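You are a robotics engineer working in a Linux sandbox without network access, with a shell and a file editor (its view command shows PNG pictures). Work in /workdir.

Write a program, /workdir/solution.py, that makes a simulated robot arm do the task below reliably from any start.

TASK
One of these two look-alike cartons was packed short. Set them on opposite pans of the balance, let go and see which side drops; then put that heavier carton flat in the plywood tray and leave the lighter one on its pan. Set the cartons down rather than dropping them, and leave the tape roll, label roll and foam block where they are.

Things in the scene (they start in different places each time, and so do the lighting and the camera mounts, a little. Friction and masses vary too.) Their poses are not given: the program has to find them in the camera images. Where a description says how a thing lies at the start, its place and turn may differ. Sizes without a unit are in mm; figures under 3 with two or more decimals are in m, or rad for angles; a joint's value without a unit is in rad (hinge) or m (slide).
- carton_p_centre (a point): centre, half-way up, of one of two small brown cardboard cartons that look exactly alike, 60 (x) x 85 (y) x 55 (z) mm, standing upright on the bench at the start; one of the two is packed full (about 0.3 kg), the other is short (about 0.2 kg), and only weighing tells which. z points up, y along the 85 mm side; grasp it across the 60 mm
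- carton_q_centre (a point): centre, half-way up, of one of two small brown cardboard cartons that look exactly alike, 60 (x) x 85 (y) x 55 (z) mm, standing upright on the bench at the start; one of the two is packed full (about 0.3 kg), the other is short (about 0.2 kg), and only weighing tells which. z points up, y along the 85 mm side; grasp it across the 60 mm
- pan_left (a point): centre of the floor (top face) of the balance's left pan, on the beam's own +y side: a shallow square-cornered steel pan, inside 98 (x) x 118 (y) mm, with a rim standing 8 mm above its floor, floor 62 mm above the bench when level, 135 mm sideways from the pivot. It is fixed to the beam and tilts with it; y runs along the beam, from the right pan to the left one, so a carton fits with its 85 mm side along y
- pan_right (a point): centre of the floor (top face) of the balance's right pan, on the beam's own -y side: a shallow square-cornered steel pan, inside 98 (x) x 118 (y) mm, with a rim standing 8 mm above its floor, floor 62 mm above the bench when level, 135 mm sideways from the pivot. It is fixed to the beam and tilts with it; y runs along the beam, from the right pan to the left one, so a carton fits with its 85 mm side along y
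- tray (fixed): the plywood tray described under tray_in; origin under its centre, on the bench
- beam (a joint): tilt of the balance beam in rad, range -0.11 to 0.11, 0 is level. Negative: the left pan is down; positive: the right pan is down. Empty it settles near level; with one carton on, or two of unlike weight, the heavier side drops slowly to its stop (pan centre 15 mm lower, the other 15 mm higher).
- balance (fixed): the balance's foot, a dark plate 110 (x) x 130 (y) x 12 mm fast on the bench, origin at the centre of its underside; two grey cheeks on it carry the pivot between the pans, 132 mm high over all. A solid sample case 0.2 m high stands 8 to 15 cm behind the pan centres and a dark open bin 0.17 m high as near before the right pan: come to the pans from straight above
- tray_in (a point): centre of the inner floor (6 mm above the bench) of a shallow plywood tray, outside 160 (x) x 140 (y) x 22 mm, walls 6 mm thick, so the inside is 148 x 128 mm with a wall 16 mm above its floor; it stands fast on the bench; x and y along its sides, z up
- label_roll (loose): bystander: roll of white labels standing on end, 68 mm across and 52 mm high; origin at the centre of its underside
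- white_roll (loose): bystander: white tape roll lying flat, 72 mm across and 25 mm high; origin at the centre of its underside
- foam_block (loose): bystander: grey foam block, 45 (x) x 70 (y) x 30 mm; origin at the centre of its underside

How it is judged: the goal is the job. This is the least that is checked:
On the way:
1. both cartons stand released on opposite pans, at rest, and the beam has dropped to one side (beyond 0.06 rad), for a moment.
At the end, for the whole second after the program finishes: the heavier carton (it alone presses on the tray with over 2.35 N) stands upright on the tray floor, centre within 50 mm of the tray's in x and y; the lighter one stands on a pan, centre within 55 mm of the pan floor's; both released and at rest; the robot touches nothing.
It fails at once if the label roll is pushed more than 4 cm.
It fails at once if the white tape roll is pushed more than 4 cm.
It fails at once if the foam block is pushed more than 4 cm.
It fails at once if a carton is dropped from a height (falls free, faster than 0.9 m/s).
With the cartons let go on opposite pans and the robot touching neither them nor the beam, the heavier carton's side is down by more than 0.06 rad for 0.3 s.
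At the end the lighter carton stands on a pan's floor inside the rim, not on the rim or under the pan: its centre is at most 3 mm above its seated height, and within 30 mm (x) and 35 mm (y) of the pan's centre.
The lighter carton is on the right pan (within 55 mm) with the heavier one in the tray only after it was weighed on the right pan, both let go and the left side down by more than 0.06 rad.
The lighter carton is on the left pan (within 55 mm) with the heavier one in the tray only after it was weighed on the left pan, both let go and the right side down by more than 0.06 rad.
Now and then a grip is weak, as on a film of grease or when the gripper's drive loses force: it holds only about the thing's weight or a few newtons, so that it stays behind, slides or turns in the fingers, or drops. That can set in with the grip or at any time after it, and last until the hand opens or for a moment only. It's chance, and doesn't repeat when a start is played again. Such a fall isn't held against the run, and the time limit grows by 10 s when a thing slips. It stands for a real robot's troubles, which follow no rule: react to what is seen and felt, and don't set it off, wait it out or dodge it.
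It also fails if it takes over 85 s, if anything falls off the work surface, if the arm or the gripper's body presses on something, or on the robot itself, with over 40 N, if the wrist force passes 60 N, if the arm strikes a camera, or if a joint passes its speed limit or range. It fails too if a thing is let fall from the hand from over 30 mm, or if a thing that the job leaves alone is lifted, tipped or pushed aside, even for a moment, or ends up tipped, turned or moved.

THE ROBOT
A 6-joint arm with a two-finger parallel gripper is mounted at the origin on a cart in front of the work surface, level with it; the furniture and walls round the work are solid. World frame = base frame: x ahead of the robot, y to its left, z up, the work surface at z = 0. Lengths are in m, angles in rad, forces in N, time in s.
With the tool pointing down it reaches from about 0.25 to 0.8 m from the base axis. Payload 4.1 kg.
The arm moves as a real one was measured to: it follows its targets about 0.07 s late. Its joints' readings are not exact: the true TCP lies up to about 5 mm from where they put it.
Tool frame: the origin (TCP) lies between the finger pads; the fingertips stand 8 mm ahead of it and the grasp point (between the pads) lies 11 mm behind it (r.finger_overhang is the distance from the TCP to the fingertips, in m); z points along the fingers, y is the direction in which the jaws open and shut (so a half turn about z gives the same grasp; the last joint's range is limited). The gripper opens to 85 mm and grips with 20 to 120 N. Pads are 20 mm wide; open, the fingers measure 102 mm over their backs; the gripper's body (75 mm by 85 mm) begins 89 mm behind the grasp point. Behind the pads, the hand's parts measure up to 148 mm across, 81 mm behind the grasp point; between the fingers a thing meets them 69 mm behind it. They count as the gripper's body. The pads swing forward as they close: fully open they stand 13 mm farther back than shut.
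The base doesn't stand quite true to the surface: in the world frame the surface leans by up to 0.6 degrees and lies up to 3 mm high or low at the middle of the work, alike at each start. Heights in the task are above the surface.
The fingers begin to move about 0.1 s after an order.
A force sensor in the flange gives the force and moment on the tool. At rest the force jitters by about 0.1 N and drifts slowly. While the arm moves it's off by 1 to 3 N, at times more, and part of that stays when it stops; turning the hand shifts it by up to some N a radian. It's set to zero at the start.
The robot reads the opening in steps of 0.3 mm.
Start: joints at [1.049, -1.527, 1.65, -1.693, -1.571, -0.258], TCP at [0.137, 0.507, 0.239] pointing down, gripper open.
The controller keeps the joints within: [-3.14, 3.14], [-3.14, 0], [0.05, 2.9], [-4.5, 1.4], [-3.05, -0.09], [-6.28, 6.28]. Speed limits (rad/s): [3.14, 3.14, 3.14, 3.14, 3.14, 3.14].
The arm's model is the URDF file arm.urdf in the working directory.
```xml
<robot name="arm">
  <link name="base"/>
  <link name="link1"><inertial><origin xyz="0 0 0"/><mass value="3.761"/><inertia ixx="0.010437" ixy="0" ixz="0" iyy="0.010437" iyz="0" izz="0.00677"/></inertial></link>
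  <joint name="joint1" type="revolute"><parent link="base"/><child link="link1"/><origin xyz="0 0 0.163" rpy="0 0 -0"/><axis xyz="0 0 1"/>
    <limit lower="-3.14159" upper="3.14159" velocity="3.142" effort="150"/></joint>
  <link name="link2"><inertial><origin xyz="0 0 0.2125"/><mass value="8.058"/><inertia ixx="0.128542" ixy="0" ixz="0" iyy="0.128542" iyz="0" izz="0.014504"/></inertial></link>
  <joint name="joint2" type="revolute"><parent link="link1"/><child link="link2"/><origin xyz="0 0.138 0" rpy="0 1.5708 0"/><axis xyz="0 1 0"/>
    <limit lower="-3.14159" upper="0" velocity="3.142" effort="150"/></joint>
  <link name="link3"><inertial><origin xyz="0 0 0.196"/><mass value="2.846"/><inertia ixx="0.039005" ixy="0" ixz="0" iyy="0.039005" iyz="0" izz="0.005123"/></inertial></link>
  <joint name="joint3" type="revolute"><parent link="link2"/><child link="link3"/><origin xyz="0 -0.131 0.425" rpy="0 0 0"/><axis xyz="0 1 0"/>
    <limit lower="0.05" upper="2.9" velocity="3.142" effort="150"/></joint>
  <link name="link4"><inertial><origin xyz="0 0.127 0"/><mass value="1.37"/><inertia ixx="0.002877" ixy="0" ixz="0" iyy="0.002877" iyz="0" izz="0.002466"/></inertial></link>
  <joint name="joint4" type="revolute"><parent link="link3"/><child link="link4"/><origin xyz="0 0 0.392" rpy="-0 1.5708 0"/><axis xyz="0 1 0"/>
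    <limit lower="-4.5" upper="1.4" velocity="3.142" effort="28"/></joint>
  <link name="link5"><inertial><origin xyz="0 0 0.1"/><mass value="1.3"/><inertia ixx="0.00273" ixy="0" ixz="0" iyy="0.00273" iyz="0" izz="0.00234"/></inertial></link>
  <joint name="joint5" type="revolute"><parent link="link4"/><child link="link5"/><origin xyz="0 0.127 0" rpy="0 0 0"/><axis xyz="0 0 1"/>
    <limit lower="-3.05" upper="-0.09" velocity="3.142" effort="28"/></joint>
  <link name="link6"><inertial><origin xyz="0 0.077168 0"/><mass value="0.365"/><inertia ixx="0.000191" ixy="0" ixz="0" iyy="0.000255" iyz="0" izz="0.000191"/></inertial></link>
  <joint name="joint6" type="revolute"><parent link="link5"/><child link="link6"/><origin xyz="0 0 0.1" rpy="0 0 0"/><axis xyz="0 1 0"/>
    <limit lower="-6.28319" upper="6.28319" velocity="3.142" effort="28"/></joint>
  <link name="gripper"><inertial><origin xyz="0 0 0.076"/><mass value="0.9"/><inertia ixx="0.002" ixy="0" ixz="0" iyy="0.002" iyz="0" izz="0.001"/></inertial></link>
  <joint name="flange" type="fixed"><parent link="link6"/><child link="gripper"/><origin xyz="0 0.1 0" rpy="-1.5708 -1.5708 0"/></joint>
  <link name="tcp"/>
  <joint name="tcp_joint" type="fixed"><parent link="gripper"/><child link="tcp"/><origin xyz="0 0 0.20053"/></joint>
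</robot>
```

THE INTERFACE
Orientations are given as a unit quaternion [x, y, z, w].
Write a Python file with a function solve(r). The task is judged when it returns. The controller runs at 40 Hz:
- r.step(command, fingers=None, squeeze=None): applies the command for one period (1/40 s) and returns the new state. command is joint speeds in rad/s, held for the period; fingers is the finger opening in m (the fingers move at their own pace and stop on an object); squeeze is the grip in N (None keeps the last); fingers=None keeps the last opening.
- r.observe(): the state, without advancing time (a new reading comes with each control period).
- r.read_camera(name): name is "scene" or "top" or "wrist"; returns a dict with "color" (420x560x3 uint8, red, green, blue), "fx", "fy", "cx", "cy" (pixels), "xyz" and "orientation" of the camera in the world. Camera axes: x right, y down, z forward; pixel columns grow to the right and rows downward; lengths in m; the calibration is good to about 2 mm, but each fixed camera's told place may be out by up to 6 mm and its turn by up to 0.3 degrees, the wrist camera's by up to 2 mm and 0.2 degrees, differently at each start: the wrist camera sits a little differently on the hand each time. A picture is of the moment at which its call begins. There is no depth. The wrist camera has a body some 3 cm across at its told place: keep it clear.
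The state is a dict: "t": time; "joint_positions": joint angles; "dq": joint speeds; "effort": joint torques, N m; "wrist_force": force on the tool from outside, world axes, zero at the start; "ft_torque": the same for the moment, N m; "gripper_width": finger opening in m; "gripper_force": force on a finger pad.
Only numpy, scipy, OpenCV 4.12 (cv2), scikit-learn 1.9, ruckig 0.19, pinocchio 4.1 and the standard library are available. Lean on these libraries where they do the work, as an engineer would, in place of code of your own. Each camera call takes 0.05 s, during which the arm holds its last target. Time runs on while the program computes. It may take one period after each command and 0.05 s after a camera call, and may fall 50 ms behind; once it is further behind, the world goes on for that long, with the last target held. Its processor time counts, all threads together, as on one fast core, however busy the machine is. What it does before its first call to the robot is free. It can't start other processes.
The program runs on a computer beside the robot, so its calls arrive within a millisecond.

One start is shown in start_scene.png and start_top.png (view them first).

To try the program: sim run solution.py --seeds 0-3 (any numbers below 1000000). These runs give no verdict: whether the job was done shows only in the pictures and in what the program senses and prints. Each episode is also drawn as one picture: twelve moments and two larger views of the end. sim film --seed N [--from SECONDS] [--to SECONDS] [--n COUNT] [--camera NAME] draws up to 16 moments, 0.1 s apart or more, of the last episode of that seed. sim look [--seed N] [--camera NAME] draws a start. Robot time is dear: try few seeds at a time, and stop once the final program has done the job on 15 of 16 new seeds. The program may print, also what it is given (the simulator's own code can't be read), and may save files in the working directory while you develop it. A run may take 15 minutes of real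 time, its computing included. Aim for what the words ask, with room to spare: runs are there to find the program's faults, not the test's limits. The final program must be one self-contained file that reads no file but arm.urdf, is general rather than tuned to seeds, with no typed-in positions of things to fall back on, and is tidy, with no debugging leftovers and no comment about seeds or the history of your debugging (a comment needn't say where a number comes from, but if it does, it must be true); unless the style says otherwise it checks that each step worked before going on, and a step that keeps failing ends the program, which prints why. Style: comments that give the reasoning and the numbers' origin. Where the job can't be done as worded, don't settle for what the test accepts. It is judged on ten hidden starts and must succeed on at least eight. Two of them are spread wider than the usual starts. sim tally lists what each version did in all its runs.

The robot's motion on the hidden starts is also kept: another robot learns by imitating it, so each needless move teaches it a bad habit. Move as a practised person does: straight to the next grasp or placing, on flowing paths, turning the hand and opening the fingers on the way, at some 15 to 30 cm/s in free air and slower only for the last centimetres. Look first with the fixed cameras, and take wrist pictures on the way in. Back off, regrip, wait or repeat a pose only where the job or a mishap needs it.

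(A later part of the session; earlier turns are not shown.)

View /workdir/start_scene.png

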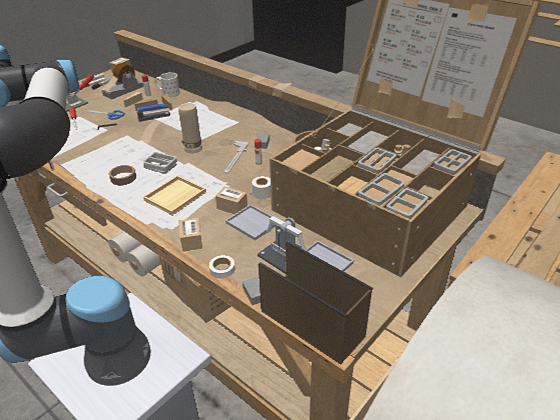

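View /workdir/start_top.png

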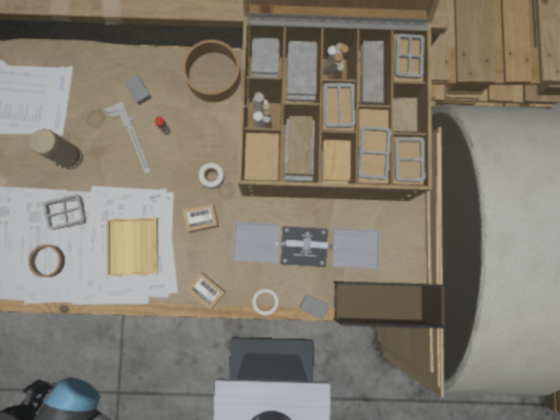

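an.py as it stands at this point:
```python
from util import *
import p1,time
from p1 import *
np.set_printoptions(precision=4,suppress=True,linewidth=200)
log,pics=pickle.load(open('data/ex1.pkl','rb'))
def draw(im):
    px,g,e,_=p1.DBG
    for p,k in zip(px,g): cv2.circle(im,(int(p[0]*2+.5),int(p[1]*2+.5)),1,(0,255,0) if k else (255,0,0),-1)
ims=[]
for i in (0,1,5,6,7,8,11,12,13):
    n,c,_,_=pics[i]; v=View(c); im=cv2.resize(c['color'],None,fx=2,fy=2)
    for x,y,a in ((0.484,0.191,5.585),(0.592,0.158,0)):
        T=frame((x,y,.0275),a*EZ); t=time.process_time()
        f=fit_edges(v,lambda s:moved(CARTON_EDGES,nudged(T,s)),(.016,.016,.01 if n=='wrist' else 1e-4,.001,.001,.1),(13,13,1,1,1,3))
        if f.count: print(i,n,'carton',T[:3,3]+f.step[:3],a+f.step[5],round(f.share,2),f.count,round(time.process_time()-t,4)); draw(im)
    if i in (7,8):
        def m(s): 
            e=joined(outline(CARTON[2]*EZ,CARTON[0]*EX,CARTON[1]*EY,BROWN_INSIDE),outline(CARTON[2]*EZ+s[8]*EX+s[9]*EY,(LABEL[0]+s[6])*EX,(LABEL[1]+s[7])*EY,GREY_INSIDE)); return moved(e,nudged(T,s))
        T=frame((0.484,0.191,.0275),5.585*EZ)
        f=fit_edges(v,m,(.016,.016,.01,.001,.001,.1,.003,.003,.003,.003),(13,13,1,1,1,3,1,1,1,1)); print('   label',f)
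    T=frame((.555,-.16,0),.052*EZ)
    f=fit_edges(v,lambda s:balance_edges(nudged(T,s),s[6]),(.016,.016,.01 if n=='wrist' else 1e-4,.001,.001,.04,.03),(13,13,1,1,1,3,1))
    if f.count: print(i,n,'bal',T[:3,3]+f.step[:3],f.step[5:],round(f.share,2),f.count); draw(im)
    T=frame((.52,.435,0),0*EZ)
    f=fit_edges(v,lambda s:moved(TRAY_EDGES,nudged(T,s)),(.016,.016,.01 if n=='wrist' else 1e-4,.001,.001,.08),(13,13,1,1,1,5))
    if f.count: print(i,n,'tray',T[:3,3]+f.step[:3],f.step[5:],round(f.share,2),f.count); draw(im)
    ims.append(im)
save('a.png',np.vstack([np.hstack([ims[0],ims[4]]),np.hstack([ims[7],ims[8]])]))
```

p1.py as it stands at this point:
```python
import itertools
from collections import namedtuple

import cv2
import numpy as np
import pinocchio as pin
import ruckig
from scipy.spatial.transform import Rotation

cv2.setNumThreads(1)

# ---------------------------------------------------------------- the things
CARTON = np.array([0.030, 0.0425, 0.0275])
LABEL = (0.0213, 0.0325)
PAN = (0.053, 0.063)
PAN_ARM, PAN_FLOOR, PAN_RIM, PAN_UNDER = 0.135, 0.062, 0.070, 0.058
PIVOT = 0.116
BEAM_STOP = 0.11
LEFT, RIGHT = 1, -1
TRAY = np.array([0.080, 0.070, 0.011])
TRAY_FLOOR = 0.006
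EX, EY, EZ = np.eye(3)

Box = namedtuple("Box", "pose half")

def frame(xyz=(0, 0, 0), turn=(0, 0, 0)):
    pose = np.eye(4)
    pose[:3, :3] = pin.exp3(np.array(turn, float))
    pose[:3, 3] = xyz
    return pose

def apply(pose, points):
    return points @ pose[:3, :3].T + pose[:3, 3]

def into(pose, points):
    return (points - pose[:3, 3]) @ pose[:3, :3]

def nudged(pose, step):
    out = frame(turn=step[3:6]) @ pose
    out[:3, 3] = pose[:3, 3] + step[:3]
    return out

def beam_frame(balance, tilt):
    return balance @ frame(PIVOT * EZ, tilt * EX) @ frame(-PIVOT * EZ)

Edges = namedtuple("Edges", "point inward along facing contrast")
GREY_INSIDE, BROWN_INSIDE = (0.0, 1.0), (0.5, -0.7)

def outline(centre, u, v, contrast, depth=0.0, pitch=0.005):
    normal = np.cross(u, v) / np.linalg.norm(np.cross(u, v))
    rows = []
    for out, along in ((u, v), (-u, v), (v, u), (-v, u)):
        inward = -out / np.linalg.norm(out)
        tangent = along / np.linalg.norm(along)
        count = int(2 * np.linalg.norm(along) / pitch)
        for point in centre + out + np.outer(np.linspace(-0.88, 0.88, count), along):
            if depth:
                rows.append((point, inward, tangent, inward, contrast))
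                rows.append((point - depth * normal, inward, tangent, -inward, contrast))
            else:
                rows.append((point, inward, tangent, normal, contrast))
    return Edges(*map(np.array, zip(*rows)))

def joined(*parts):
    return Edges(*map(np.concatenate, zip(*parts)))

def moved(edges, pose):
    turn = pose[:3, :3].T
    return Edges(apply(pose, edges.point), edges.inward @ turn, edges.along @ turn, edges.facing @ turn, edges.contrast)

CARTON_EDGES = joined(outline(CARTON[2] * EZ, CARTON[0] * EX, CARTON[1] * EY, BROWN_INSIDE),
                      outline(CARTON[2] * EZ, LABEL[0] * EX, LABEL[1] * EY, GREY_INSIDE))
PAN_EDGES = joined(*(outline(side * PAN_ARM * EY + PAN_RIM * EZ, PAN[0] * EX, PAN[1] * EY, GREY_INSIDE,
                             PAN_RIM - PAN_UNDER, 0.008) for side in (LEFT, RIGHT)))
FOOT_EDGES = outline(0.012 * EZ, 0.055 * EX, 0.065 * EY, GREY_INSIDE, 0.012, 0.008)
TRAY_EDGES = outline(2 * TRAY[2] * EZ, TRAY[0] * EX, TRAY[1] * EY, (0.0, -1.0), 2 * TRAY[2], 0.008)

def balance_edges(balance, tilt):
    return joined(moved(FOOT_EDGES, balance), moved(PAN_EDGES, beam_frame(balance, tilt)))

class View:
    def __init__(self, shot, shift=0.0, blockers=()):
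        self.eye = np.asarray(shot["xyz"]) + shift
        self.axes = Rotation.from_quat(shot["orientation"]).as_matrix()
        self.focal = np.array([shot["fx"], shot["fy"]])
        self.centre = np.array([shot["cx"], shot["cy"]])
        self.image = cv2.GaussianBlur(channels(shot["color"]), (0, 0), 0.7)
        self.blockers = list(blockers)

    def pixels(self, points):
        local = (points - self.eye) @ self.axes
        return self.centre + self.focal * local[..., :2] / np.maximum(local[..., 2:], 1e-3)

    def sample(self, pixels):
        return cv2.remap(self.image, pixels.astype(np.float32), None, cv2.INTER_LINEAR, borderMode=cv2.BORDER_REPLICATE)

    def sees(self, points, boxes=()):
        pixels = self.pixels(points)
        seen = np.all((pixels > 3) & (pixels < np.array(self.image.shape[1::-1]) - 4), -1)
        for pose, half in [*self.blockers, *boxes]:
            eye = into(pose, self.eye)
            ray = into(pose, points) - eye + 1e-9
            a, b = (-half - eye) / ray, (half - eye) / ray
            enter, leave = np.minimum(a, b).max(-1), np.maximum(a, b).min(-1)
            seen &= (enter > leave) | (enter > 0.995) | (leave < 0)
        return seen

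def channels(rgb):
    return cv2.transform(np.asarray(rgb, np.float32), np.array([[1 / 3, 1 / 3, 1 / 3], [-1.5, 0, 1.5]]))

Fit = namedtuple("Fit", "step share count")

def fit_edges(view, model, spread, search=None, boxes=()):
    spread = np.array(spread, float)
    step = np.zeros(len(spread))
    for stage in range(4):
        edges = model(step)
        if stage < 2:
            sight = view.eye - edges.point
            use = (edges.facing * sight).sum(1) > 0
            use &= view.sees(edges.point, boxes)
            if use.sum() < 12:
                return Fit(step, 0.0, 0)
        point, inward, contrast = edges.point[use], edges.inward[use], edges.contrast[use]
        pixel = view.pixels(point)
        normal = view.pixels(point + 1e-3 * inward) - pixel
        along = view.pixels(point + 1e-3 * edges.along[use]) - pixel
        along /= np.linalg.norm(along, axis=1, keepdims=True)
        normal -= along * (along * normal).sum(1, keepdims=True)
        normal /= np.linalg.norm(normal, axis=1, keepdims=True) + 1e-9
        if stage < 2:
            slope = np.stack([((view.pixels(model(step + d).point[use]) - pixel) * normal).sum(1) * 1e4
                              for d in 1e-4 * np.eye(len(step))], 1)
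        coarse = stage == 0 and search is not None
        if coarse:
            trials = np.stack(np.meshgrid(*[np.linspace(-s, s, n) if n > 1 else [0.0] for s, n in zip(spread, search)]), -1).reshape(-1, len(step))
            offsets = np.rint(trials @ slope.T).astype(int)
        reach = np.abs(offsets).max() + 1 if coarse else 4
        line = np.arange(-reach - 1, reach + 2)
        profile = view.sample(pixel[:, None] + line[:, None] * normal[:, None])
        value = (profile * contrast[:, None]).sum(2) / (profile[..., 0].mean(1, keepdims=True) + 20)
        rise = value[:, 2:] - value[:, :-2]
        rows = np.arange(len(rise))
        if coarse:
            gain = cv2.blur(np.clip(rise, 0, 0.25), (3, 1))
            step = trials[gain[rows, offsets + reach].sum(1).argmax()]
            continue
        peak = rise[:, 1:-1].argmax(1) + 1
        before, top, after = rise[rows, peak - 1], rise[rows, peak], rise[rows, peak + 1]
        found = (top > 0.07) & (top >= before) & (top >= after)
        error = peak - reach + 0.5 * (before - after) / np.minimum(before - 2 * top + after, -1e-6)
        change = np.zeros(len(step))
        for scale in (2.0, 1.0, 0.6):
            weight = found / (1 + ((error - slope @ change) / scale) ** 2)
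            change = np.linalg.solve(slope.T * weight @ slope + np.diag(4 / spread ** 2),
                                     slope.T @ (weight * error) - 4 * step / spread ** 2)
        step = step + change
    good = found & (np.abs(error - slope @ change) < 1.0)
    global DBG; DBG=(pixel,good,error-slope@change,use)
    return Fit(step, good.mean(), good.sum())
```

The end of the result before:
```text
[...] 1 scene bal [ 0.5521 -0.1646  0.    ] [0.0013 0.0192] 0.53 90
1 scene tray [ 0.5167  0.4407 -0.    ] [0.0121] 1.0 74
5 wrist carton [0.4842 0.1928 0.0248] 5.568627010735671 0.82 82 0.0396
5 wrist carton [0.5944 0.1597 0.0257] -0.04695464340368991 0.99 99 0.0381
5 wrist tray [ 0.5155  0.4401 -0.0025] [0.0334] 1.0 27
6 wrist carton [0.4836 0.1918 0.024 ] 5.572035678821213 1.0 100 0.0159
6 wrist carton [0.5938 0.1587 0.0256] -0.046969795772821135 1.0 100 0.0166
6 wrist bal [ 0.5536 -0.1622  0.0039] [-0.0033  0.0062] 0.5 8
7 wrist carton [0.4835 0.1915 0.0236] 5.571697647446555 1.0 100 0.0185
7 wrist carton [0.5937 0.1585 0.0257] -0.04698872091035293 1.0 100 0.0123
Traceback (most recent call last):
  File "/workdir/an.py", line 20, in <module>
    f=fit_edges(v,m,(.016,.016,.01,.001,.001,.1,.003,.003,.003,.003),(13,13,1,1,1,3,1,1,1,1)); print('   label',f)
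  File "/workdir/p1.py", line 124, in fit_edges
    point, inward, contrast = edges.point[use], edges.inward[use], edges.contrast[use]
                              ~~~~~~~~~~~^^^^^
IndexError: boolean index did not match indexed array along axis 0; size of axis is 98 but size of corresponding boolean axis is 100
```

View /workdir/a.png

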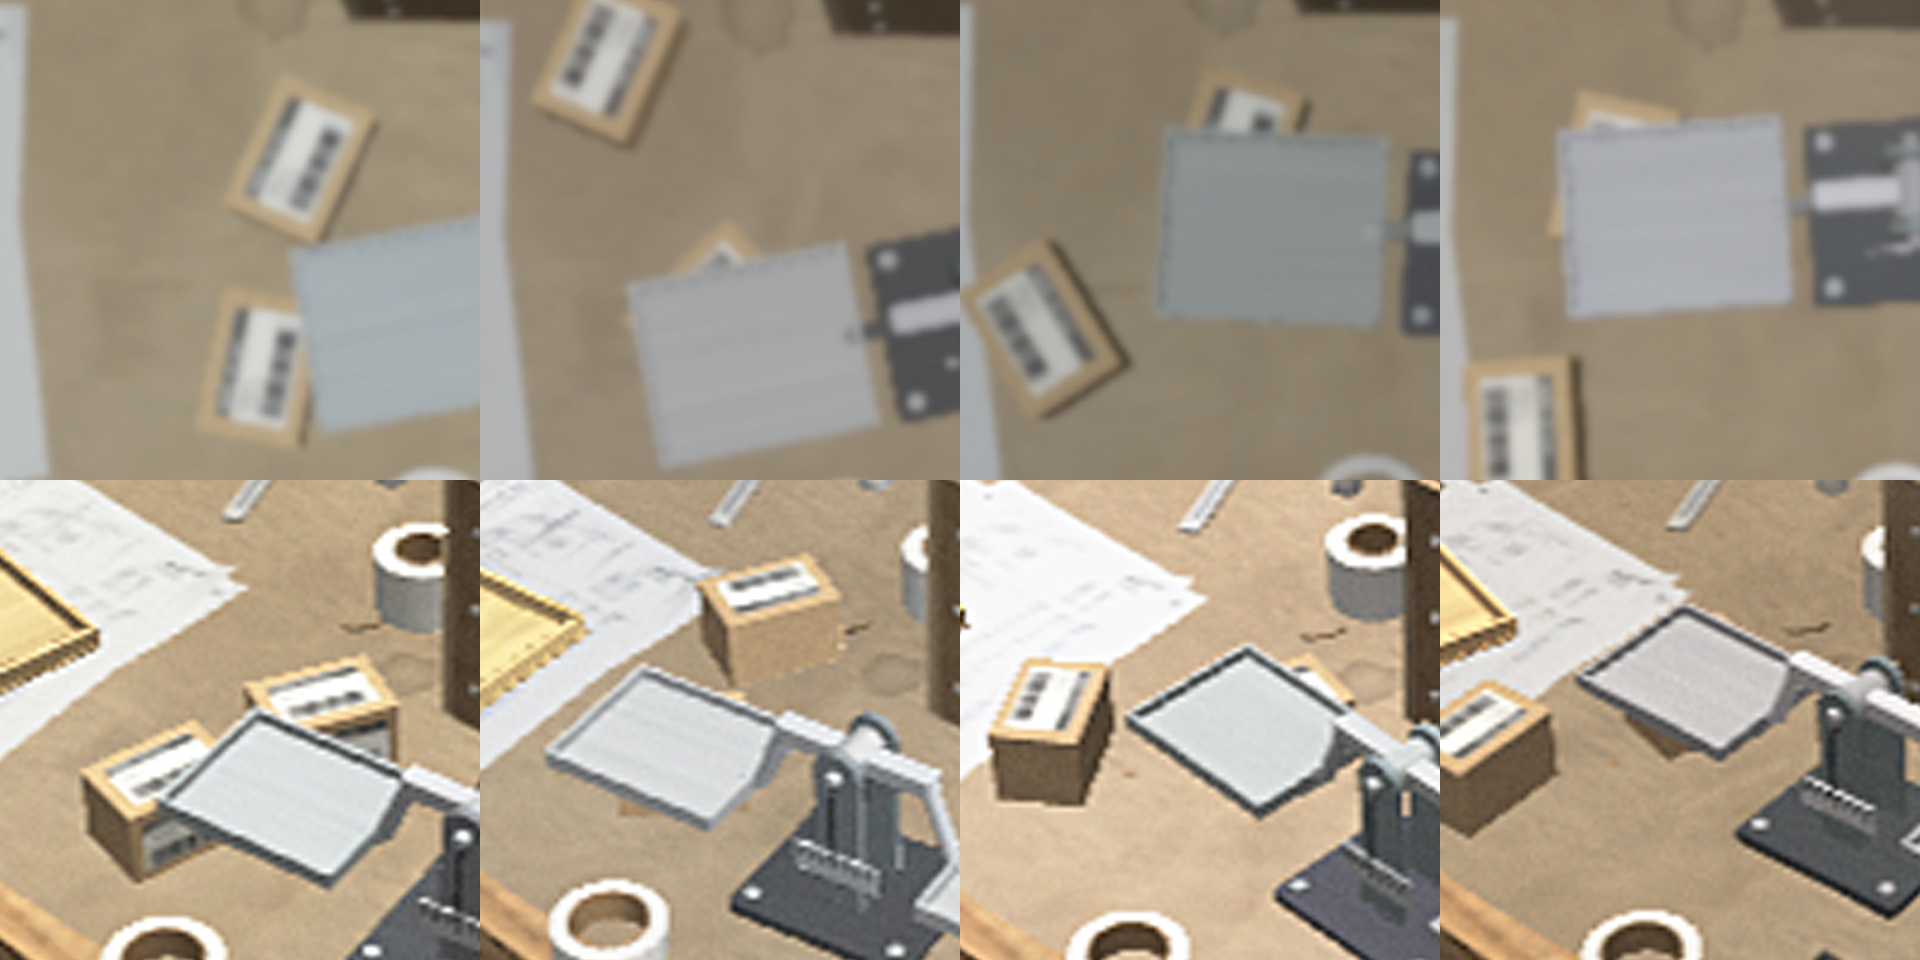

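```bash
cd /workdir; python3 - <<'E'
s=open('an.py').read()
s=s.replace("e=joined(outline(CARTON[2]*EZ,CARTON[0]*EX,CARTON[1]*EY,BROWN_INSIDE),outline(CARTON[2]*EZ+s[8]*EX+s[9]*EY,(LABEL[0]+s[6])*EX,(LABEL[1]+s[7])*EY,GREY_INSIDE));",
"e=CARTON_EDGES; p=e.point.copy(); k=e.contrast[:,0]==0; p[k,:2]=p[k,:2]*(1+s[6:8]/LABEL)+s[8:10]; e=e._replace(point=p);")
s=s.replace("print(i,n,'bal',T[:3,3]+f.step[:3],f.step[5:],round(f.share,2),f.count); draw(im)","""print(i,n,'bal',T[:3,3]+f.step[:3],f.step[5:],round(f.share,2),f.count); draw(im)
    if i>=11:
        def m(s):
            p=PAN_EDGES.point.copy(); p[:,0]*=1+s[7]/.053; c=np.sign(p[:,1])*.135; p[:,1]=c+(p[:,1]-c)*(1+s[8]/.063); p[p[:,2]<.06,2]+=s[9]
            B=nudged(T,s); return joined(moved(FOOT_EDGES,B),moved(PAN_EDGES._replace(point=p),beam_frame(B,s[6])))
        print('   pan',fit_edges(v,m,(.016,.016,.01,.001,.001,.04,.03,.003,.003,.005),(13,13,1,1,1,3,1,1,1,1)))""")
open('an.py','w').write(s)
E
python3 an.py | tail -n +14
```

View /workdir/a.png

```text
6 wrist bal [ 0.5536 -0.1622  0.0039] [-0.0033  0.0062] 0.5 8
7 wrist carton [0.4835 0.1915 0.0236] 5.571697647446555 1.0 100 0.0148
7 wrist carton [0.5937 0.1585 0.0257] -0.04698872091035293 1.0 100 0.0062
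   label Fit(step=array([-0.0005,  0.0007, -0.0034, -0.    ,  0.    , -0.0133, -0.    , -0.0003,  0.0001, -0.0003]), share=np.float64(1.0), count=np.int64(100))
7 wrist bal [ 0.558  -0.1677 -0.0029] [ 0.004  -0.0058] 0.63 12
8 wrist carton [0.4846 0.1919 0.0244] 5.572505860771169 0.98 98 0.0086
8 wrist carton [0.5948 0.1587 0.0262] -0.04731227674978937 0.93 93 0.0076
   label Fit(step=array([ 0.0006,  0.0011, -0.0029,  0.    , -0.    , -0.0128, -0.    , -0.0003,  0.0002, -0.0003]), share=np.float64(1.0), count=np.int64(100))
11 wrist carton [0.5912 0.1574 0.0258] -0.04248916705960129 1.0 24 0.006
11 wrist bal [ 0.5614 -0.1651 -0.0013] [0.0323 0.021 ] 0.55 63
   pan Fit(step=array([ 0.0064, -0.0052, -0.0021,  0.    , -0.    ,  0.0329,  0.0045,  0.0007,  0.0004, -0.0001]), share=np.float64(0.5614035087719298), count=np.int64(64))
12 wrist bal [ 0.5599 -0.1647  0.0008] [0.0304 0.0058] 0.6 82
   pan Fit(step=array([ 0.005 , -0.005 , -0.0016, -0.    , -0.    ,  0.0304,  0.0051,  0.0005,  0.0007,  0.003 ]), share=np.float64(0.6544117647058824), count=np.int64(89))
13 wrist bal [ 0.5584 -0.1664 -0.0018] [0.0258 0.0048] 0.82 101
   pan Fit(step=array([ 0.0034, -0.0063, -0.0019, -0.0001,  0.    ,  0.0265,  0.0058,  0.0003, -0.0002,  0.0006]), share=np.float64(0.7723577235772358), count=np.int64(95))
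```

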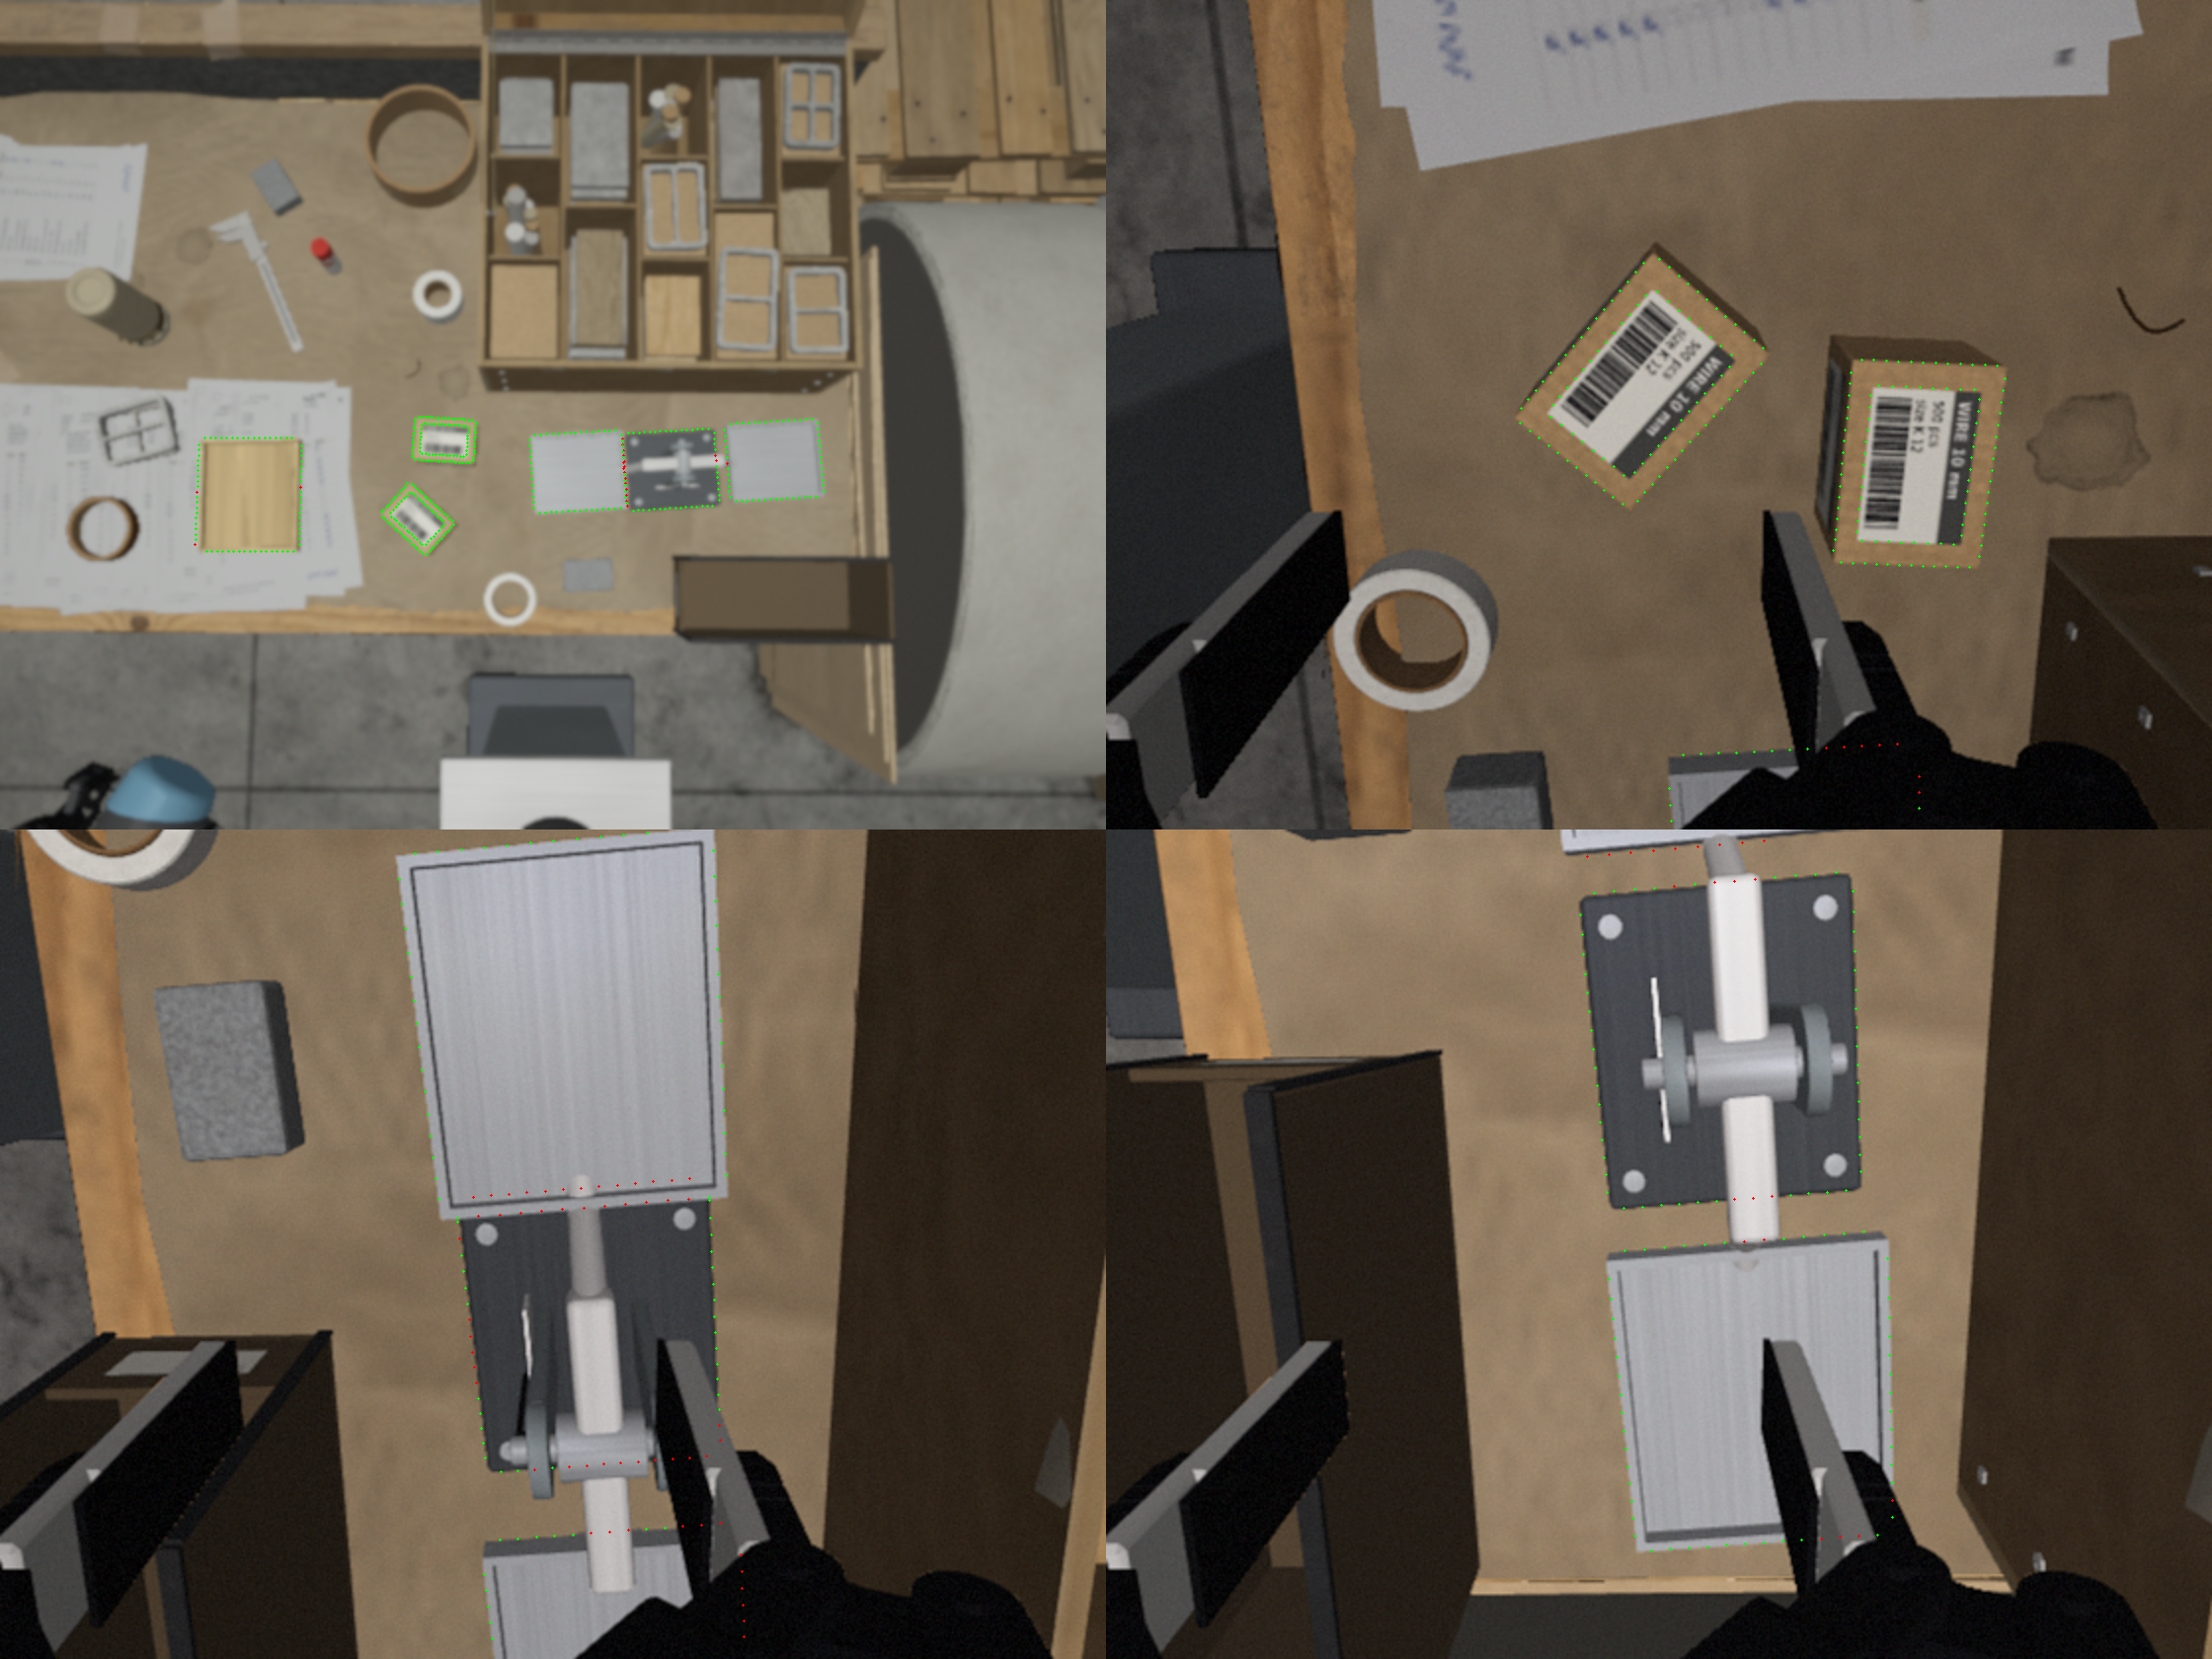

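```bash
cd /workdir; cat > solution.py <<'E'
"""Weigh two cartons against each other and put the heavier one in the tray.

The top camera gives a first model of the bench: a set of boxes. Wrist pictures, taken on the way in
to each grasp and placing, sharpen it. Grasps and paths are checked against that model, and every
path is a sum of overlapping strokes, so the hand rounds its corners and takes corrections in stride.

Units are m, rad, N and s. A pose is a 4x4 matrix in the world unless said otherwise.
"""
import functools
import itertools
from collections import namedtuple

import cv2
import numpy as np
import pinocchio as pin
import ruckig
from scipy.spatial.transform import Rotation

cv2.setNumThreads(1)  # processor time counts over all threads, so more of them gain nothing

EX, EY, EZ = np.eye(3)
LEFT, RIGHT = 1, -1  # the pans, as the sign of their y on the beam

# Sizes from the task. Arrays are half sizes.
CARTON = np.array([0.030, 0.0425, 0.0275])
FOOT = np.array([0.055, 0.065, 0.006])
TRAY = np.array([0.080, 0.070, 0.011])
FOAM = np.array([0.0225, 0.035, 0.015])
ROLLS = ((0.036, 0.025), (0.034, 0.052))  # radius and height of the tape roll and the label roll
TRAY_FLOOR = 0.006
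PAN_ARM, PAN_FLOOR, PAN_RIM, BEAM_STOP, BALANCE_TOP = 0.135, 0.062, 0.070, 0.11, 0.132
PAN_INSIDE = np.array([0.049, 0.059])
CASE_TOP, BIN_TOP = 0.20, 0.17

# Sizes read off wrist pictures.
LABEL = (0.0213, 0.0322)
PAN = (0.053, 0.063)
PAN_UNDER, PIVOT = 0.058, 0.112

DT = 1 / 40
CRUISE, CREEP = 0.28, 0.025  # m/s in free air, and into contact
SQUEEZE = 45.0  # 15 times the full carton's weight
OPENINGS = (0.082, 0.072)  # the narrow one is for tight places: 6 mm a side round the carton
MARGIN, TIGHT = 0.020, 0.003  # clearance on the way, and the least at a grasp or placing
TRIES = 4


class Failure(Exception):
    """The job cannot go on."""


class Mishap(Exception):
    """A step went wrong: the carton in question has to be looked for again."""


# ------------------------------------------------------------------------------------------ geometry

Box = namedtuple("Box", "pose half")


def frame(xyz=(0, 0, 0), turn=(0, 0, 0)):
    pose = np.eye(4)
    pose[:3, :3] = pin.exp3(np.array(turn, float))
    pose[:3, 3] = xyz
    return pose


def apply(pose, points):
    return points @ pose[:3, :3].T + pose[:3, 3]


def into(pose, points):
    return (points - pose[:3, 3]) @ pose[:3, :3]


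def nudged(pose, step):
    """The pose shifted by step[:3] and turned about its own origin by step[3:6], in world axes."""
    out = frame(turn=step[3:6]) @ pose
    out[:3, 3] = pose[:3, 3] + step[:3]
    return out


def shifted(pose, offset):
    return frame(offset) @ pose


def block(pose, low, high):
    low, high = np.array(low), np.array(high)
    return Box(pose @ frame((low + high) / 2), (high - low) / 2)


def beam_frame(balance, tilt):
    """Where the balance's own frame goes when it is carried along with the beam."""
    return balance @ frame(PIVOT * EZ, tilt * EX) @ frame(-PIVOT * EZ)


def pan_boxes(balance, tilt):
    beam = beam_frame(balance, tilt)
    return [block(beam @ frame(side * PAN_ARM * EY), (-PAN[0], -PAN[1], PAN_UNDER), (*PAN, PAN_RIM))
            for side in (LEFT, RIGHT)]


def balance_boxes(balance, tilt):
    beam = block(beam_frame(balance, tilt), (-0.009, -0.072, PAN_UNDER), (0.009, 0.072, PIVOT + 0.01))
    cheeks = block(balance, (-0.034, -0.022, 0), (0.034, 0.022, BALANCE_TOP))
    return [*pan_boxes(balance, tilt), beam, cheeks, Box(balance @ frame(FOOT[2] * EZ), FOOT)]


def gaps(poses, balls, boxes):
    """Least signed distance, per pose and box, of a body made of balls (x, y, z, radius)."""
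    poses = np.reshape(poses, (-1, 4, 4))
    centres = np.c_[balls[:, :3], np.ones(len(balls))].T.astype(np.float32)
    out = np.empty((len(poses), len(boxes)))
    for k, (pose, half) in enumerate(boxes):
        local = (np.linalg.inv(pose)[:3] @ poses).astype(np.float32) @ centres
        over = np.abs(local) - half.astype(np.float32)[:, None]
        distance = np.sqrt((np.maximum(over, 0) ** 2).sum(1)) + np.minimum(over.max(1), 0)
        out[:, k] = (distance - balls[:, 3]).min(1)
    return out


def fingertip(opening):
    """How far the fingertips stand ahead of the TCP: 8 mm shut, swinging back 13 mm when open."""
    return 0.008 - 0.013 * (opening / 0.085) ** 2.4


@functools.cache
def hand_balls(opening):
    """The hand as balls in the tool frame, sized to the widths the task gives for it."""
    jaw, tip = opening / 2, fingertip(opening)
    finger = [(x, jaw + 0.0045, tip - back, 0.005) for x in (0, 0.006) for back in (0.004, 0.013, 0.022, 0.031)]
    finger += [(0.005, jaw + 0.009, tip - 0.034, 0.009), (0.003, jaw + 0.014, tip - 0.043, 0.011),
               (0.003, jaw + 0.019, tip - 0.053, 0.013), (0.010, jaw + 0.003, tip - 0.056, 0.009),
               (0.002, jaw / 2 + 0.039, -0.075, 0.013), (0.002, 0.060, -0.094, 0.013)]
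    body = [(0.008, 0.012, -0.092, 0.013), (0.008, 0.034, -0.092, 0.013), (0.022, 0.020, -0.115, 0.016),
            (0, 0, -0.143, 0.043), (0, 0, -0.19, 0.043), (0, 0, -0.25, 0.05), (0, 0, -0.30, 0.07)]
    mirrored = {(sx * x, sy * y, z, r) for x, y, z, r in finger + body for sx in (1, -1) for sy in (1, -1)}
    camera = (0.075, 0.024, -0.181, 0.028)  # where the wrist camera is told to be, with room to spare
    return np.array([*sorted(mirrored), camera])


def carton_balls(pose):
    """Points round the carton's top and bottom: whatever it passes, passes one of these outlines."""
    grid = itertools.product(np.linspace(-1, 1, 7), np.linspace(-1, 1, 9), (-1, 1))
    points = np.array([p for p in grid if max(abs(p[0]), abs(p[1])) == 1 or p[0] == 0 > p[2]]) * CARTON
    return np.c_[apply(pose, points), np.zeros(len(points))]


def hand_blockers(tool, opening):
    """Boxes round the parts of the hand that show in the wrist camera."""
    jaw, tip = opening / 2, fingertip(opening)
    parts = [block(tool, (-0.022, -0.075, -0.11), (0.022, 0.075, -0.075))]
    for side in (tool, tool @ frame(turn=np.pi * EZ)):
        parts += [block(side, (-0.0125, jaw - 0.001, tip - 0.04), (0.0125, jaw + 0.011, tip + 0.002)),
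                  block(side, (-0.02, jaw - 0.012, -0.08), (0.02, jaw + 0.034, tip - 0.042))]
    return parts


# -------------------------------------------------------------------------------------------- vision

# An edge point has its place, the directions into the face and along the edge, the side it can be
# seen from, and the step in (brightness, greyness) expected on crossing it inward.
Edges = namedtuple("Edges", "point inward along facing contrast")
Fit = namedtuple("Fit", "step share count")
GREY_INSIDE, YELLOW_INSIDE, CARDBOARD_INSIDE = (0.0, 1.0), (0.0, -1.0), (0.5, -0.7)


def outline(centre, u, v, contrast, depth=0.0, pitch=0.005):
    """Edges of the rectangle centre +- u +- v; with a depth, the silhouette of a slab under it."""
    normal = np.cross(u, v) / np.linalg.norm(np.cross(u, v))
    rows = []
    for out, side in ((u, v), (-u, v), (v, u), (-v, u)):
        inward, along = -out / np.linalg.norm(out), side / np.linalg.norm(side)
        count = int(2 * np.linalg.norm(side) / pitch)
        for point in centre + out + np.outer(np.linspace(-0.88, 0.88, count), side):
            if depth:
                rows.append((point, inward, along, inward, contrast))
                rows.append((point - depth * normal, inward, along, -inward, contrast))
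            else:
                rows.append((point, inward, along, normal, contrast))
    return Edges(*map(np.array, zip(*rows)))


def joined(*parts):
    return Edges(*map(np.concatenate, zip(*parts)))


def moved(edges, pose):
    directions = (d @ pose[:3, :3].T for d in edges[1:4])
    return Edges(apply(pose, edges.point), *directions, edges.contrast)


CARTON_EDGES = joined(outline(CARTON[2] * EZ, CARTON[0] * EX, CARTON[1] * EY, CARDBOARD_INSIDE),
                      outline(CARTON[2] * EZ, LABEL[0] * EX, LABEL[1] * EY, GREY_INSIDE))
PAN_EDGES = joined(*(outline(side * PAN_ARM * EY + PAN_RIM * EZ, PAN[0] * EX, PAN[1] * EY, GREY_INSIDE,
                             PAN_RIM - PAN_UNDER, 0.008) for side in (LEFT, RIGHT)))
FOOT_EDGES = outline(2 * FOOT[2] * EZ, FOOT[0] * EX, FOOT[1] * EY, GREY_INSIDE, 2 * FOOT[2], 0.008)
TRAY_EDGES = outline(2 * TRAY[2] * EZ, TRAY[0] * EX, TRAY[1] * EY, YELLOW_INSIDE, 2 * TRAY[2], 0.008)

# How things look from above: a ground colour, the half size of the patch to compare, and shapes
# painted on it in turn. The colours are rough RGB values from the top camera; matching is by
# normalised correlation, so only their contrasts matter.
Look = namedtuple("Look", "ground half shapes")
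BENCH, PAPER, STEEL, CARDBOARD = (150, 130, 100), (180, 180, 180), (160, 165, 175), (185, 150, 105)


def patch(half_x, half_y, x=0.0, y=0.0):
    return lambda u, v: (np.abs(u - x) < half_x) & (np.abs(v - y) < half_y)


def ring(outer, inner):
    return lambda u, v: (np.hypot(u, v) < outer) & (np.hypot(u, v) > inner)


CARTON_LOOK = Look(BENCH, (0.04, 0.04), (
    (patch(*CARTON[:2]), CARDBOARD), (patch(*LABEL), (205, 205, 200)),
    (patch(0.005, LABEL[1], x=0.0163), (85, 85, 85)), (patch(0.007, 0.027, x=-0.0125), (110, 110, 110))))
BALANCE_LOOK = Look(BENCH, (0.11, 0.22), (
    (patch(*PAN, y=PAN_ARM), STEEL), (patch(*PAN, y=-PAN_ARM), STEEL),
    (patch(*FOOT[:2]), (80, 85, 95)), (patch(0.008, 0.06), PAPER)))
TRAY_LOOK = Look(PAPER, (0.1, 0.1), ((patch(*TRAY[:2]), (190, 165, 105)),))
FOAM_LOOK = Look(BENCH, (0.045, 0.045), ((patch(*FOAM[:2]), (130, 132, 132)),))
ROLL_LOOKS = [Look(BENCH, (0.045, 0.045), ((ring(radius, hole), (200, 200, 200)),))
              for (radius, _), hole in zip(ROLLS, (0.026, 0.02))]


def channels(rgb):
    """Brightness and greyness (blue less red): steel, labels and paper are grey, all else brown."""
    return cv2.transform(np.asarray(rgb, np.float32), np.array([[1 / 3, 1 / 3, 1 / 3], [-1.5, 0, 1.5]]))


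@functools.cache
def painted(look, yaw, cell):
    """The look as a plan view with the given cell size."""
    counts = [2 * int(half / cell) + 1 for half in look.half]
    x, y = np.meshgrid(*[(np.arange(2 * n) - n + 0.5) * cell / 2 for n in counts], indexing="ij")
    u, v = np.cos(yaw) * x + np.sin(yaw) * y, np.cos(yaw) * y - np.sin(yaw) * x
    image = np.full((*x.shape, 3), look.ground, np.float32)
    for inside, colour in look.shapes:
        image[inside(u, v)] = colour
    return channels(cv2.GaussianBlur(cv2.resize(image, counts[::-1], interpolation=cv2.INTER_AREA), (0, 0), 0.7))


def plan_grid(low, high, z, cell):
    x, y = np.meshgrid(*[np.arange(a, b, cell) for a, b in zip(low, high)], indexing="ij")
    return np.stack([x, y, np.full_like(x, z)], -1)


def peaks(scores, grid, yaws, count, apart):
    """The best (pose, score) pairs in a stack of match maps, one map to a yaw, `apart` cells apart."""
    scores = np.array(scores)
    best = scores.max(0)
    border = (np.array(grid.shape[:2]) - best.shape) // 2
    found = []
    for _ in range(count):
        i, j = np.unravel_index(best.argmax(), best.shape)
        found.append((frame(grid[i + border[0], j + border[1]], yaws[scores[:, i, j].argmax()] * EZ), best[i, j]))
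        cv2.circle(best, (int(j), int(i)), apart, float(best.min()), -1)
    return found


class View:
    """One picture. `shift` corrects the camera's told place; `blockers` are boxes in the way."""

    def __init__(self, shot, shift=0.0, blockers=()):
        self.eye = np.asarray(shot["xyz"]) + shift
        self.axes = Rotation.from_quat(shot["orientation"]).as_matrix()
        self.focal = np.array([shot["fx"], shot["fy"]])
        self.centre = np.array([shot["cx"], shot["cy"]])
        self.image = cv2.GaussianBlur(channels(shot["color"]), (0, 0), 0.7)
        self.blockers = list(blockers)

    def pixels(self, points):
        local = (points - self.eye) @ self.axes
        return self.centre + self.focal * local[..., :2] / np.maximum(local[..., 2:], 1e-3)

    def sample(self, pixels):
        return cv2.remap(self.image, pixels.astype(np.float32), None, cv2.INTER_LINEAR,
                         borderMode=cv2.BORDER_REPLICATE)

    def plan(self, grid):
        return self.sample(self.pixels(grid))

    def sees(self, points, boxes=()):
        """Which points are in the picture with no box between them and the camera."""
        pixels = self.pixels(points)
        seen = np.all((pixels > 3) & (pixels < np.array(self.image.shape[1::-1]) - 4), -1)
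        for pose, half in [*self.blockers, *boxes]:
            eye = into(pose, self.eye)
            ray = into(pose, points) - eye + 1e-9
            a, b = (-half - eye) / ray, (half - eye) / ray
            enter, leave = np.minimum(a, b).max(-1), np.maximum(a, b).min(-1)
            seen &= (enter > leave) | (enter > 0.995) | (leave < 0)
        return seen

    def find(self, look, region, z, cell, yaws, count=1):
        """Best matches of a look lying at height z within the region (low corner, high corner)."""
        grid = plan_grid(np.subtract(region[0], look.half), np.add(region[1], look.half), z, cell)
        plan = self.plan(grid)
        scores = [cv2.matchTemplate(plan, painted(look, yaw, cell), cv2.TM_CCOEFF_NORMED) for yaw in yaws]
        return peaks(scores, grid, yaws, count, int(0.04 / cell))

    def fit(self, model, spread, search=None, boxes=()):
        """Fit model(step) -> Edges to the picture.

        `spread` is how far out each entry of the step may be. `search` gives the number of values of
        each to try on a grid first; robust least squares then pulls the edges onto the picture's.
        Returns the step, and the share and number of visible edge points that ended within a pixel.
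        """
        spread = np.array(spread, float)
        step = np.zeros(len(spread))
        for stage in range(4):
            edges = model(step)
            if stage < 2:  # later stages move by about a pixel: what is seen and the slopes stay good
                use = ((self.eye - edges.point) * edges.facing).sum(1) > 0
                use[use] = self.sees(edges.point[use], boxes)
                if use.sum() < 12:
                    return Fit(step, 0.0, 0)
            point = edges.point[use]
            pixel = self.pixels(point)
            across = (self.pixels(point + 1e-3 * edges.along[use]) - pixel)[:, ::-1] * (1, -1)
            inward = self.pixels(point + 1e-3 * edges.inward[use]) - pixel
            across *= (np.sign((across * inward).sum(1)) / (np.linalg.norm(across, axis=1) + 1e-9))[:, None]
            if stage < 2:
                probes = np.array([model(step + probe).point[use] for probe in 1e-4 * np.eye(len(step))])
                slope = 1e4 * ((self.pixels(probes) - pixel) * across).sum(2).T
            if stage == 0 and search:
                axes = [np.linspace(-s, s, n) if n > 1 else [0.0] for s, n in zip(spread, search)]
                trials = np.stack(np.meshgrid(*axes), -1).reshape(-1, len(step))
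                offsets = np.rint(trials @ slope.T).astype(int)
                reach = np.abs(offsets).max() + 1
                gain = cv2.blur(np.clip(self.rises(pixel, across, edges.contrast[use], reach), 0, 0.25), (3, 1))
                step = trials[gain[np.arange(len(gain)), offsets + reach].sum(1).argmax()]
                continue
            rise = self.rises(pixel, across, edges.contrast[use], 4)
            peak = rise[:, 1:-1].argmax(1) + 1
            before, top, after = (rise[np.arange(len(rise)), peak + k] for k in (-1, 0, 1))
            found = (top > 0.06) & (top >= before) & (top >= after)
            error = peak - 4 + 0.5 * (before - after) / np.minimum(before - 2 * top + after, -1e-6)
            change = np.zeros(len(step))
            for scale in (2.0, 1.0, 0.6):
                weighted = slope.T * (found / (1 + ((error - slope @ change) / scale) ** 2))
                change = np.linalg.solve(weighted @ slope + np.diag(4 / spread ** 2),
                                         weighted @ error - 4 * step / spread ** 2)
            step = step + change
        good = found & (np.abs(error - slope @ change) < 1.0)
        return Fit(step, good.mean(), good.sum())

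    def rises(self, pixel, across, contrast, reach):
        """The expected contrast, as a share of the local brightness, at each offset across the edges."""
        offsets = np.arange(-reach - 1, reach + 2)
        profile = self.sample(pixel[:, None] + offsets[:, None] * across[:, None])
        value = (profile * contrast[:, None]).sum(2) / (profile[..., 0].mean(1, keepdims=True) + 20)
        return value[:, 2:] - value[:, :-2]

    def refine(self, edges, pose, slack, height=0.0, lean=0.0, turn=0.1, boxes=()):
        """Fit a rigid thing that may be out by `slack` sideways, `height` up, and so on."""
        spread = np.maximum((slack, slack, height, lean, lean, turn), 1e-4)
        cells = 2 * int(slack / 0.003) + 1
        search = (cells, cells, 2 * int(height / 0.012) + 1, 1, 1, 2 * int(turn / 0.09) + 1)
        fit = self.fit(lambda step: moved(edges, nudged(pose, step)), spread, search, boxes)
        return nudged(pose, fit.step), fit


def sound(fit, share=0.7, count=25):
    return fit.share >= share and fit.count >= count


# -------------------------------------------------------------------------------------------- motion

DOWN = Rotation.from_rotvec(np.pi * EX)


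def to_poses(stances):
    """A stance is (x, y, z, yaw, lean about x, lean about y). Strokes add up in these terms."""
    stances = np.atleast_2d(stances)
    turn = (Rotation.from_rotvec(np.c_[stances[:, 4:], np.zeros(len(stances))])
            * Rotation.from_rotvec(stances[:, 3:4] * EZ) * DOWN)
    poses = np.tile(np.eye(4), (len(stances), 1, 1))
    poses[:, :3, :3], poses[:, :3, 3] = turn.as_matrix(), stances[:, :3]
    return poses


def to_stance(pose):
    """The yaw stays within half a turn of +y, which keeps the last joint well inside its range."""
    x, y, z = pose[:3, 2]
    lean = np.array([y, -x, 0]) * np.arctan2(np.hypot(x, y), -z) / max(np.hypot(x, y), 1e-9)
    heading = pin.exp3(-lean) @ pose[:3, 0]
    return np.r_[pose[:3, 3], np.pi / 2 + np.arctan2(-heading[0], heading[1]), lean[:2]]


def length(delta):
    """A turn of 1 rad counts as 0.19 m, so the hand turns at up to 1.5 rad/s."""
    return max(np.linalg.norm(delta[:3]), 0.19 * np.linalg.norm(delta[3:]))


@functools.cache
def progress(millimetres, speed):
    """Share of a rest-to-rest stroke done at each control period, with gentle acceleration."""
    ask, answer = ruckig.InputParameter(1), ruckig.Trajectory(1)
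    ask.current_position, ask.target_position = [0.0], [millimetres / 1000]
    ask.max_velocity, ask.max_acceleration, ask.max_jerk = [speed], [1.1], [7.0]
    ruckig.Ruckig(1).calculate(ask, answer)
    times = np.linspace(0, answer.duration, int(np.ceil(answer.duration / DT)) + 1)
    return np.array([answer.at_time(t)[0][0] for t in times]) * 1000 / millimetres


def stroke(delta, speed=CRUISE):
    return np.outer(progress(max(1, round(1000 * length(delta))), speed), delta)


def overlaid(path, move, start):
    """The path (stances, a period apart) with a stroke added from period `start` on."""
    periods = np.arange(max(len(path), start + len(move)))
    return path[np.minimum(periods, len(path) - 1)] + move[np.clip(periods - start, 0, len(move) - 1)]


def arch(start, leave, arrive, goal, straight):
    """Three strokes through two waypoints, straight for the first and the last `straight` metres."""
    out, over, down = stroke(leave - start), stroke(arrive - leave), stroke(goal - arrive)
    gone, come = np.linalg.norm(out[:, :3], axis=1), np.linalg.norm(down[:, :3], axis=1)
    path = overlaid(start + out, over, np.searchsorted(gone, min(straight, gone[-1])) if gone[-1] else 0)
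    return overlaid(path, down, max(0, len(path) - 1 - np.searchsorted(come, come[-1] - straight)))


class Arm:
    """Plays a path of stances through inverse kinematics, and keeps watch while it does."""

    def __init__(self, robot):
        self.robot = robot
        self.model = pin.buildModelFromUrdf("arm.urdf")
        self.data = self.model.createData()
        self.tcp = self.model.getFrameId("tcp")
        self.state = robot.observe()
        self.target = np.array(self.state["joint_positions"])
        self.path = to_stance(self.forward(self.target))[None]
        self.fingers = None
        self.holding = False
        self.forces = [self.state["wrist_force"]]

    def forward(self, joints):
        pin.framesForwardKinematics(self.model, self.data, np.asarray(joints))
        return self.data.oMf[self.tcp].homogeneous.copy()

    def inverse(self, pose, joints):
        for _ in range(2):
            now = self.forward(joints)
            error = np.r_[pose[:3, 3] - now[:3, 3], pin.log3(pose[:3, :3] @ now[:3, :3].T)]
            jacobian = pin.computeFrameJacobian(self.model, self.data, joints, self.tcp, pin.LOCAL_WORLD_ALIGNED)
            joints = joints + np.linalg.solve(jacobian, error)
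        return joints

    def reaches(self, stance):
        """Whether the joints can get there within range, with the wrist joints high off the bench."""
        joints = self.target
        for pose in to_poses(np.linspace(self.path[0], stance, 7)[1:]):
            joints = self.inverse(pose, joints)
        hit = np.abs(self.forward(joints) - pose).max() < 2e-3
        room = np.minimum(joints - self.model.lowerPositionLimit, self.model.upperPositionLimit - joints)
        return hit and room.min() > 0.2 and min(self.data.oMi[k].translation[2] for k in (4, 5, 6)) > 0.12

    @property
    def pose(self):
        return self.forward(self.state["joint_positions"])

    @property
    def width(self):
        return self.state["gripper_width"]

    @property
    def force(self):
        """The wrist force over the last 0.25 s, which averages out the jitter of moving."""
        return np.mean(self.forces[-10:], 0)

    def add(self, delta, speed=CRUISE, start=0):
        self.path = overlaid(self.path, stroke(delta, speed), start)

    def tick(self, periods=1):
        self.path = self.path[min(periods, len(self.path) - 1):]
        speeds = (self.inverse(to_poses(self.path[0])[0], self.target) - self.target) / DT
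        speeds /= max(1.0, np.abs(speeds).max() / 2.6)  # the joints' limit is 3.14 rad/s
        self.target = self.target + speeds * DT
        self.state = self.robot.step(speeds, fingers=self.fingers, squeeze=SQUEEZE)
        self.forces.append(self.state["wrist_force"])

    def run(self, leave=0, touch=None):
        """Play the path until `leave` periods remain. Stops, returning True, on `touch` N upward."""
        rest = self.force
        while len(self.path) > leave + 1:
            self.tick()
            push = self.state["wrist_force"] - rest
            if touch and push[2] > touch:
                self.freeze()
                return True
            if np.linalg.norm(push) > 18:  # several times the sensor's error, far below the limits
                self.freeze()
                raise Mishap("the hand ran into something")
            if self.holding and self.width < 2 * CARTON[2] - 0.005:
                self.brake()
                raise Mishap("the carton slipped out of the fingers")
        return False

    def freeze(self):
        """Hold where the arm is now: the target runs ahead of it and would press on."""
        self.path = to_stance(self.pose)[None]
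        self.tick()

    def brake(self):
        """Run out along the path within a quarter of a second."""
        periods = np.cumsum(np.r_[0, np.linspace(1, 0, 10)])
        self.path = np.stack([np.interp(periods, np.arange(len(self.path)), axis) for axis in self.path.T], 1)
        while len(self.path) > 1:
            self.tick()

    def wait(self, seconds):
        for _ in range(round(seconds / DT)):
            self.tick()

    def shoot(self, camera):
        """A picture holds the target for two periods; a double step each side of it keeps the pace."""
        moving = len(self.path) > 1
        if moving:
            self.tick(2)
        shot, self.shot_pose, self.shot_width = self.robot.read_camera(camera), self.pose, self.width
        if moving:
            self.tick(2)
        return shot

    def look(self):
        shot = self.shoot("wrist")
        return View(shot, blockers=hand_blockers(self.shot_pose, self.shot_width))
E
echo
```

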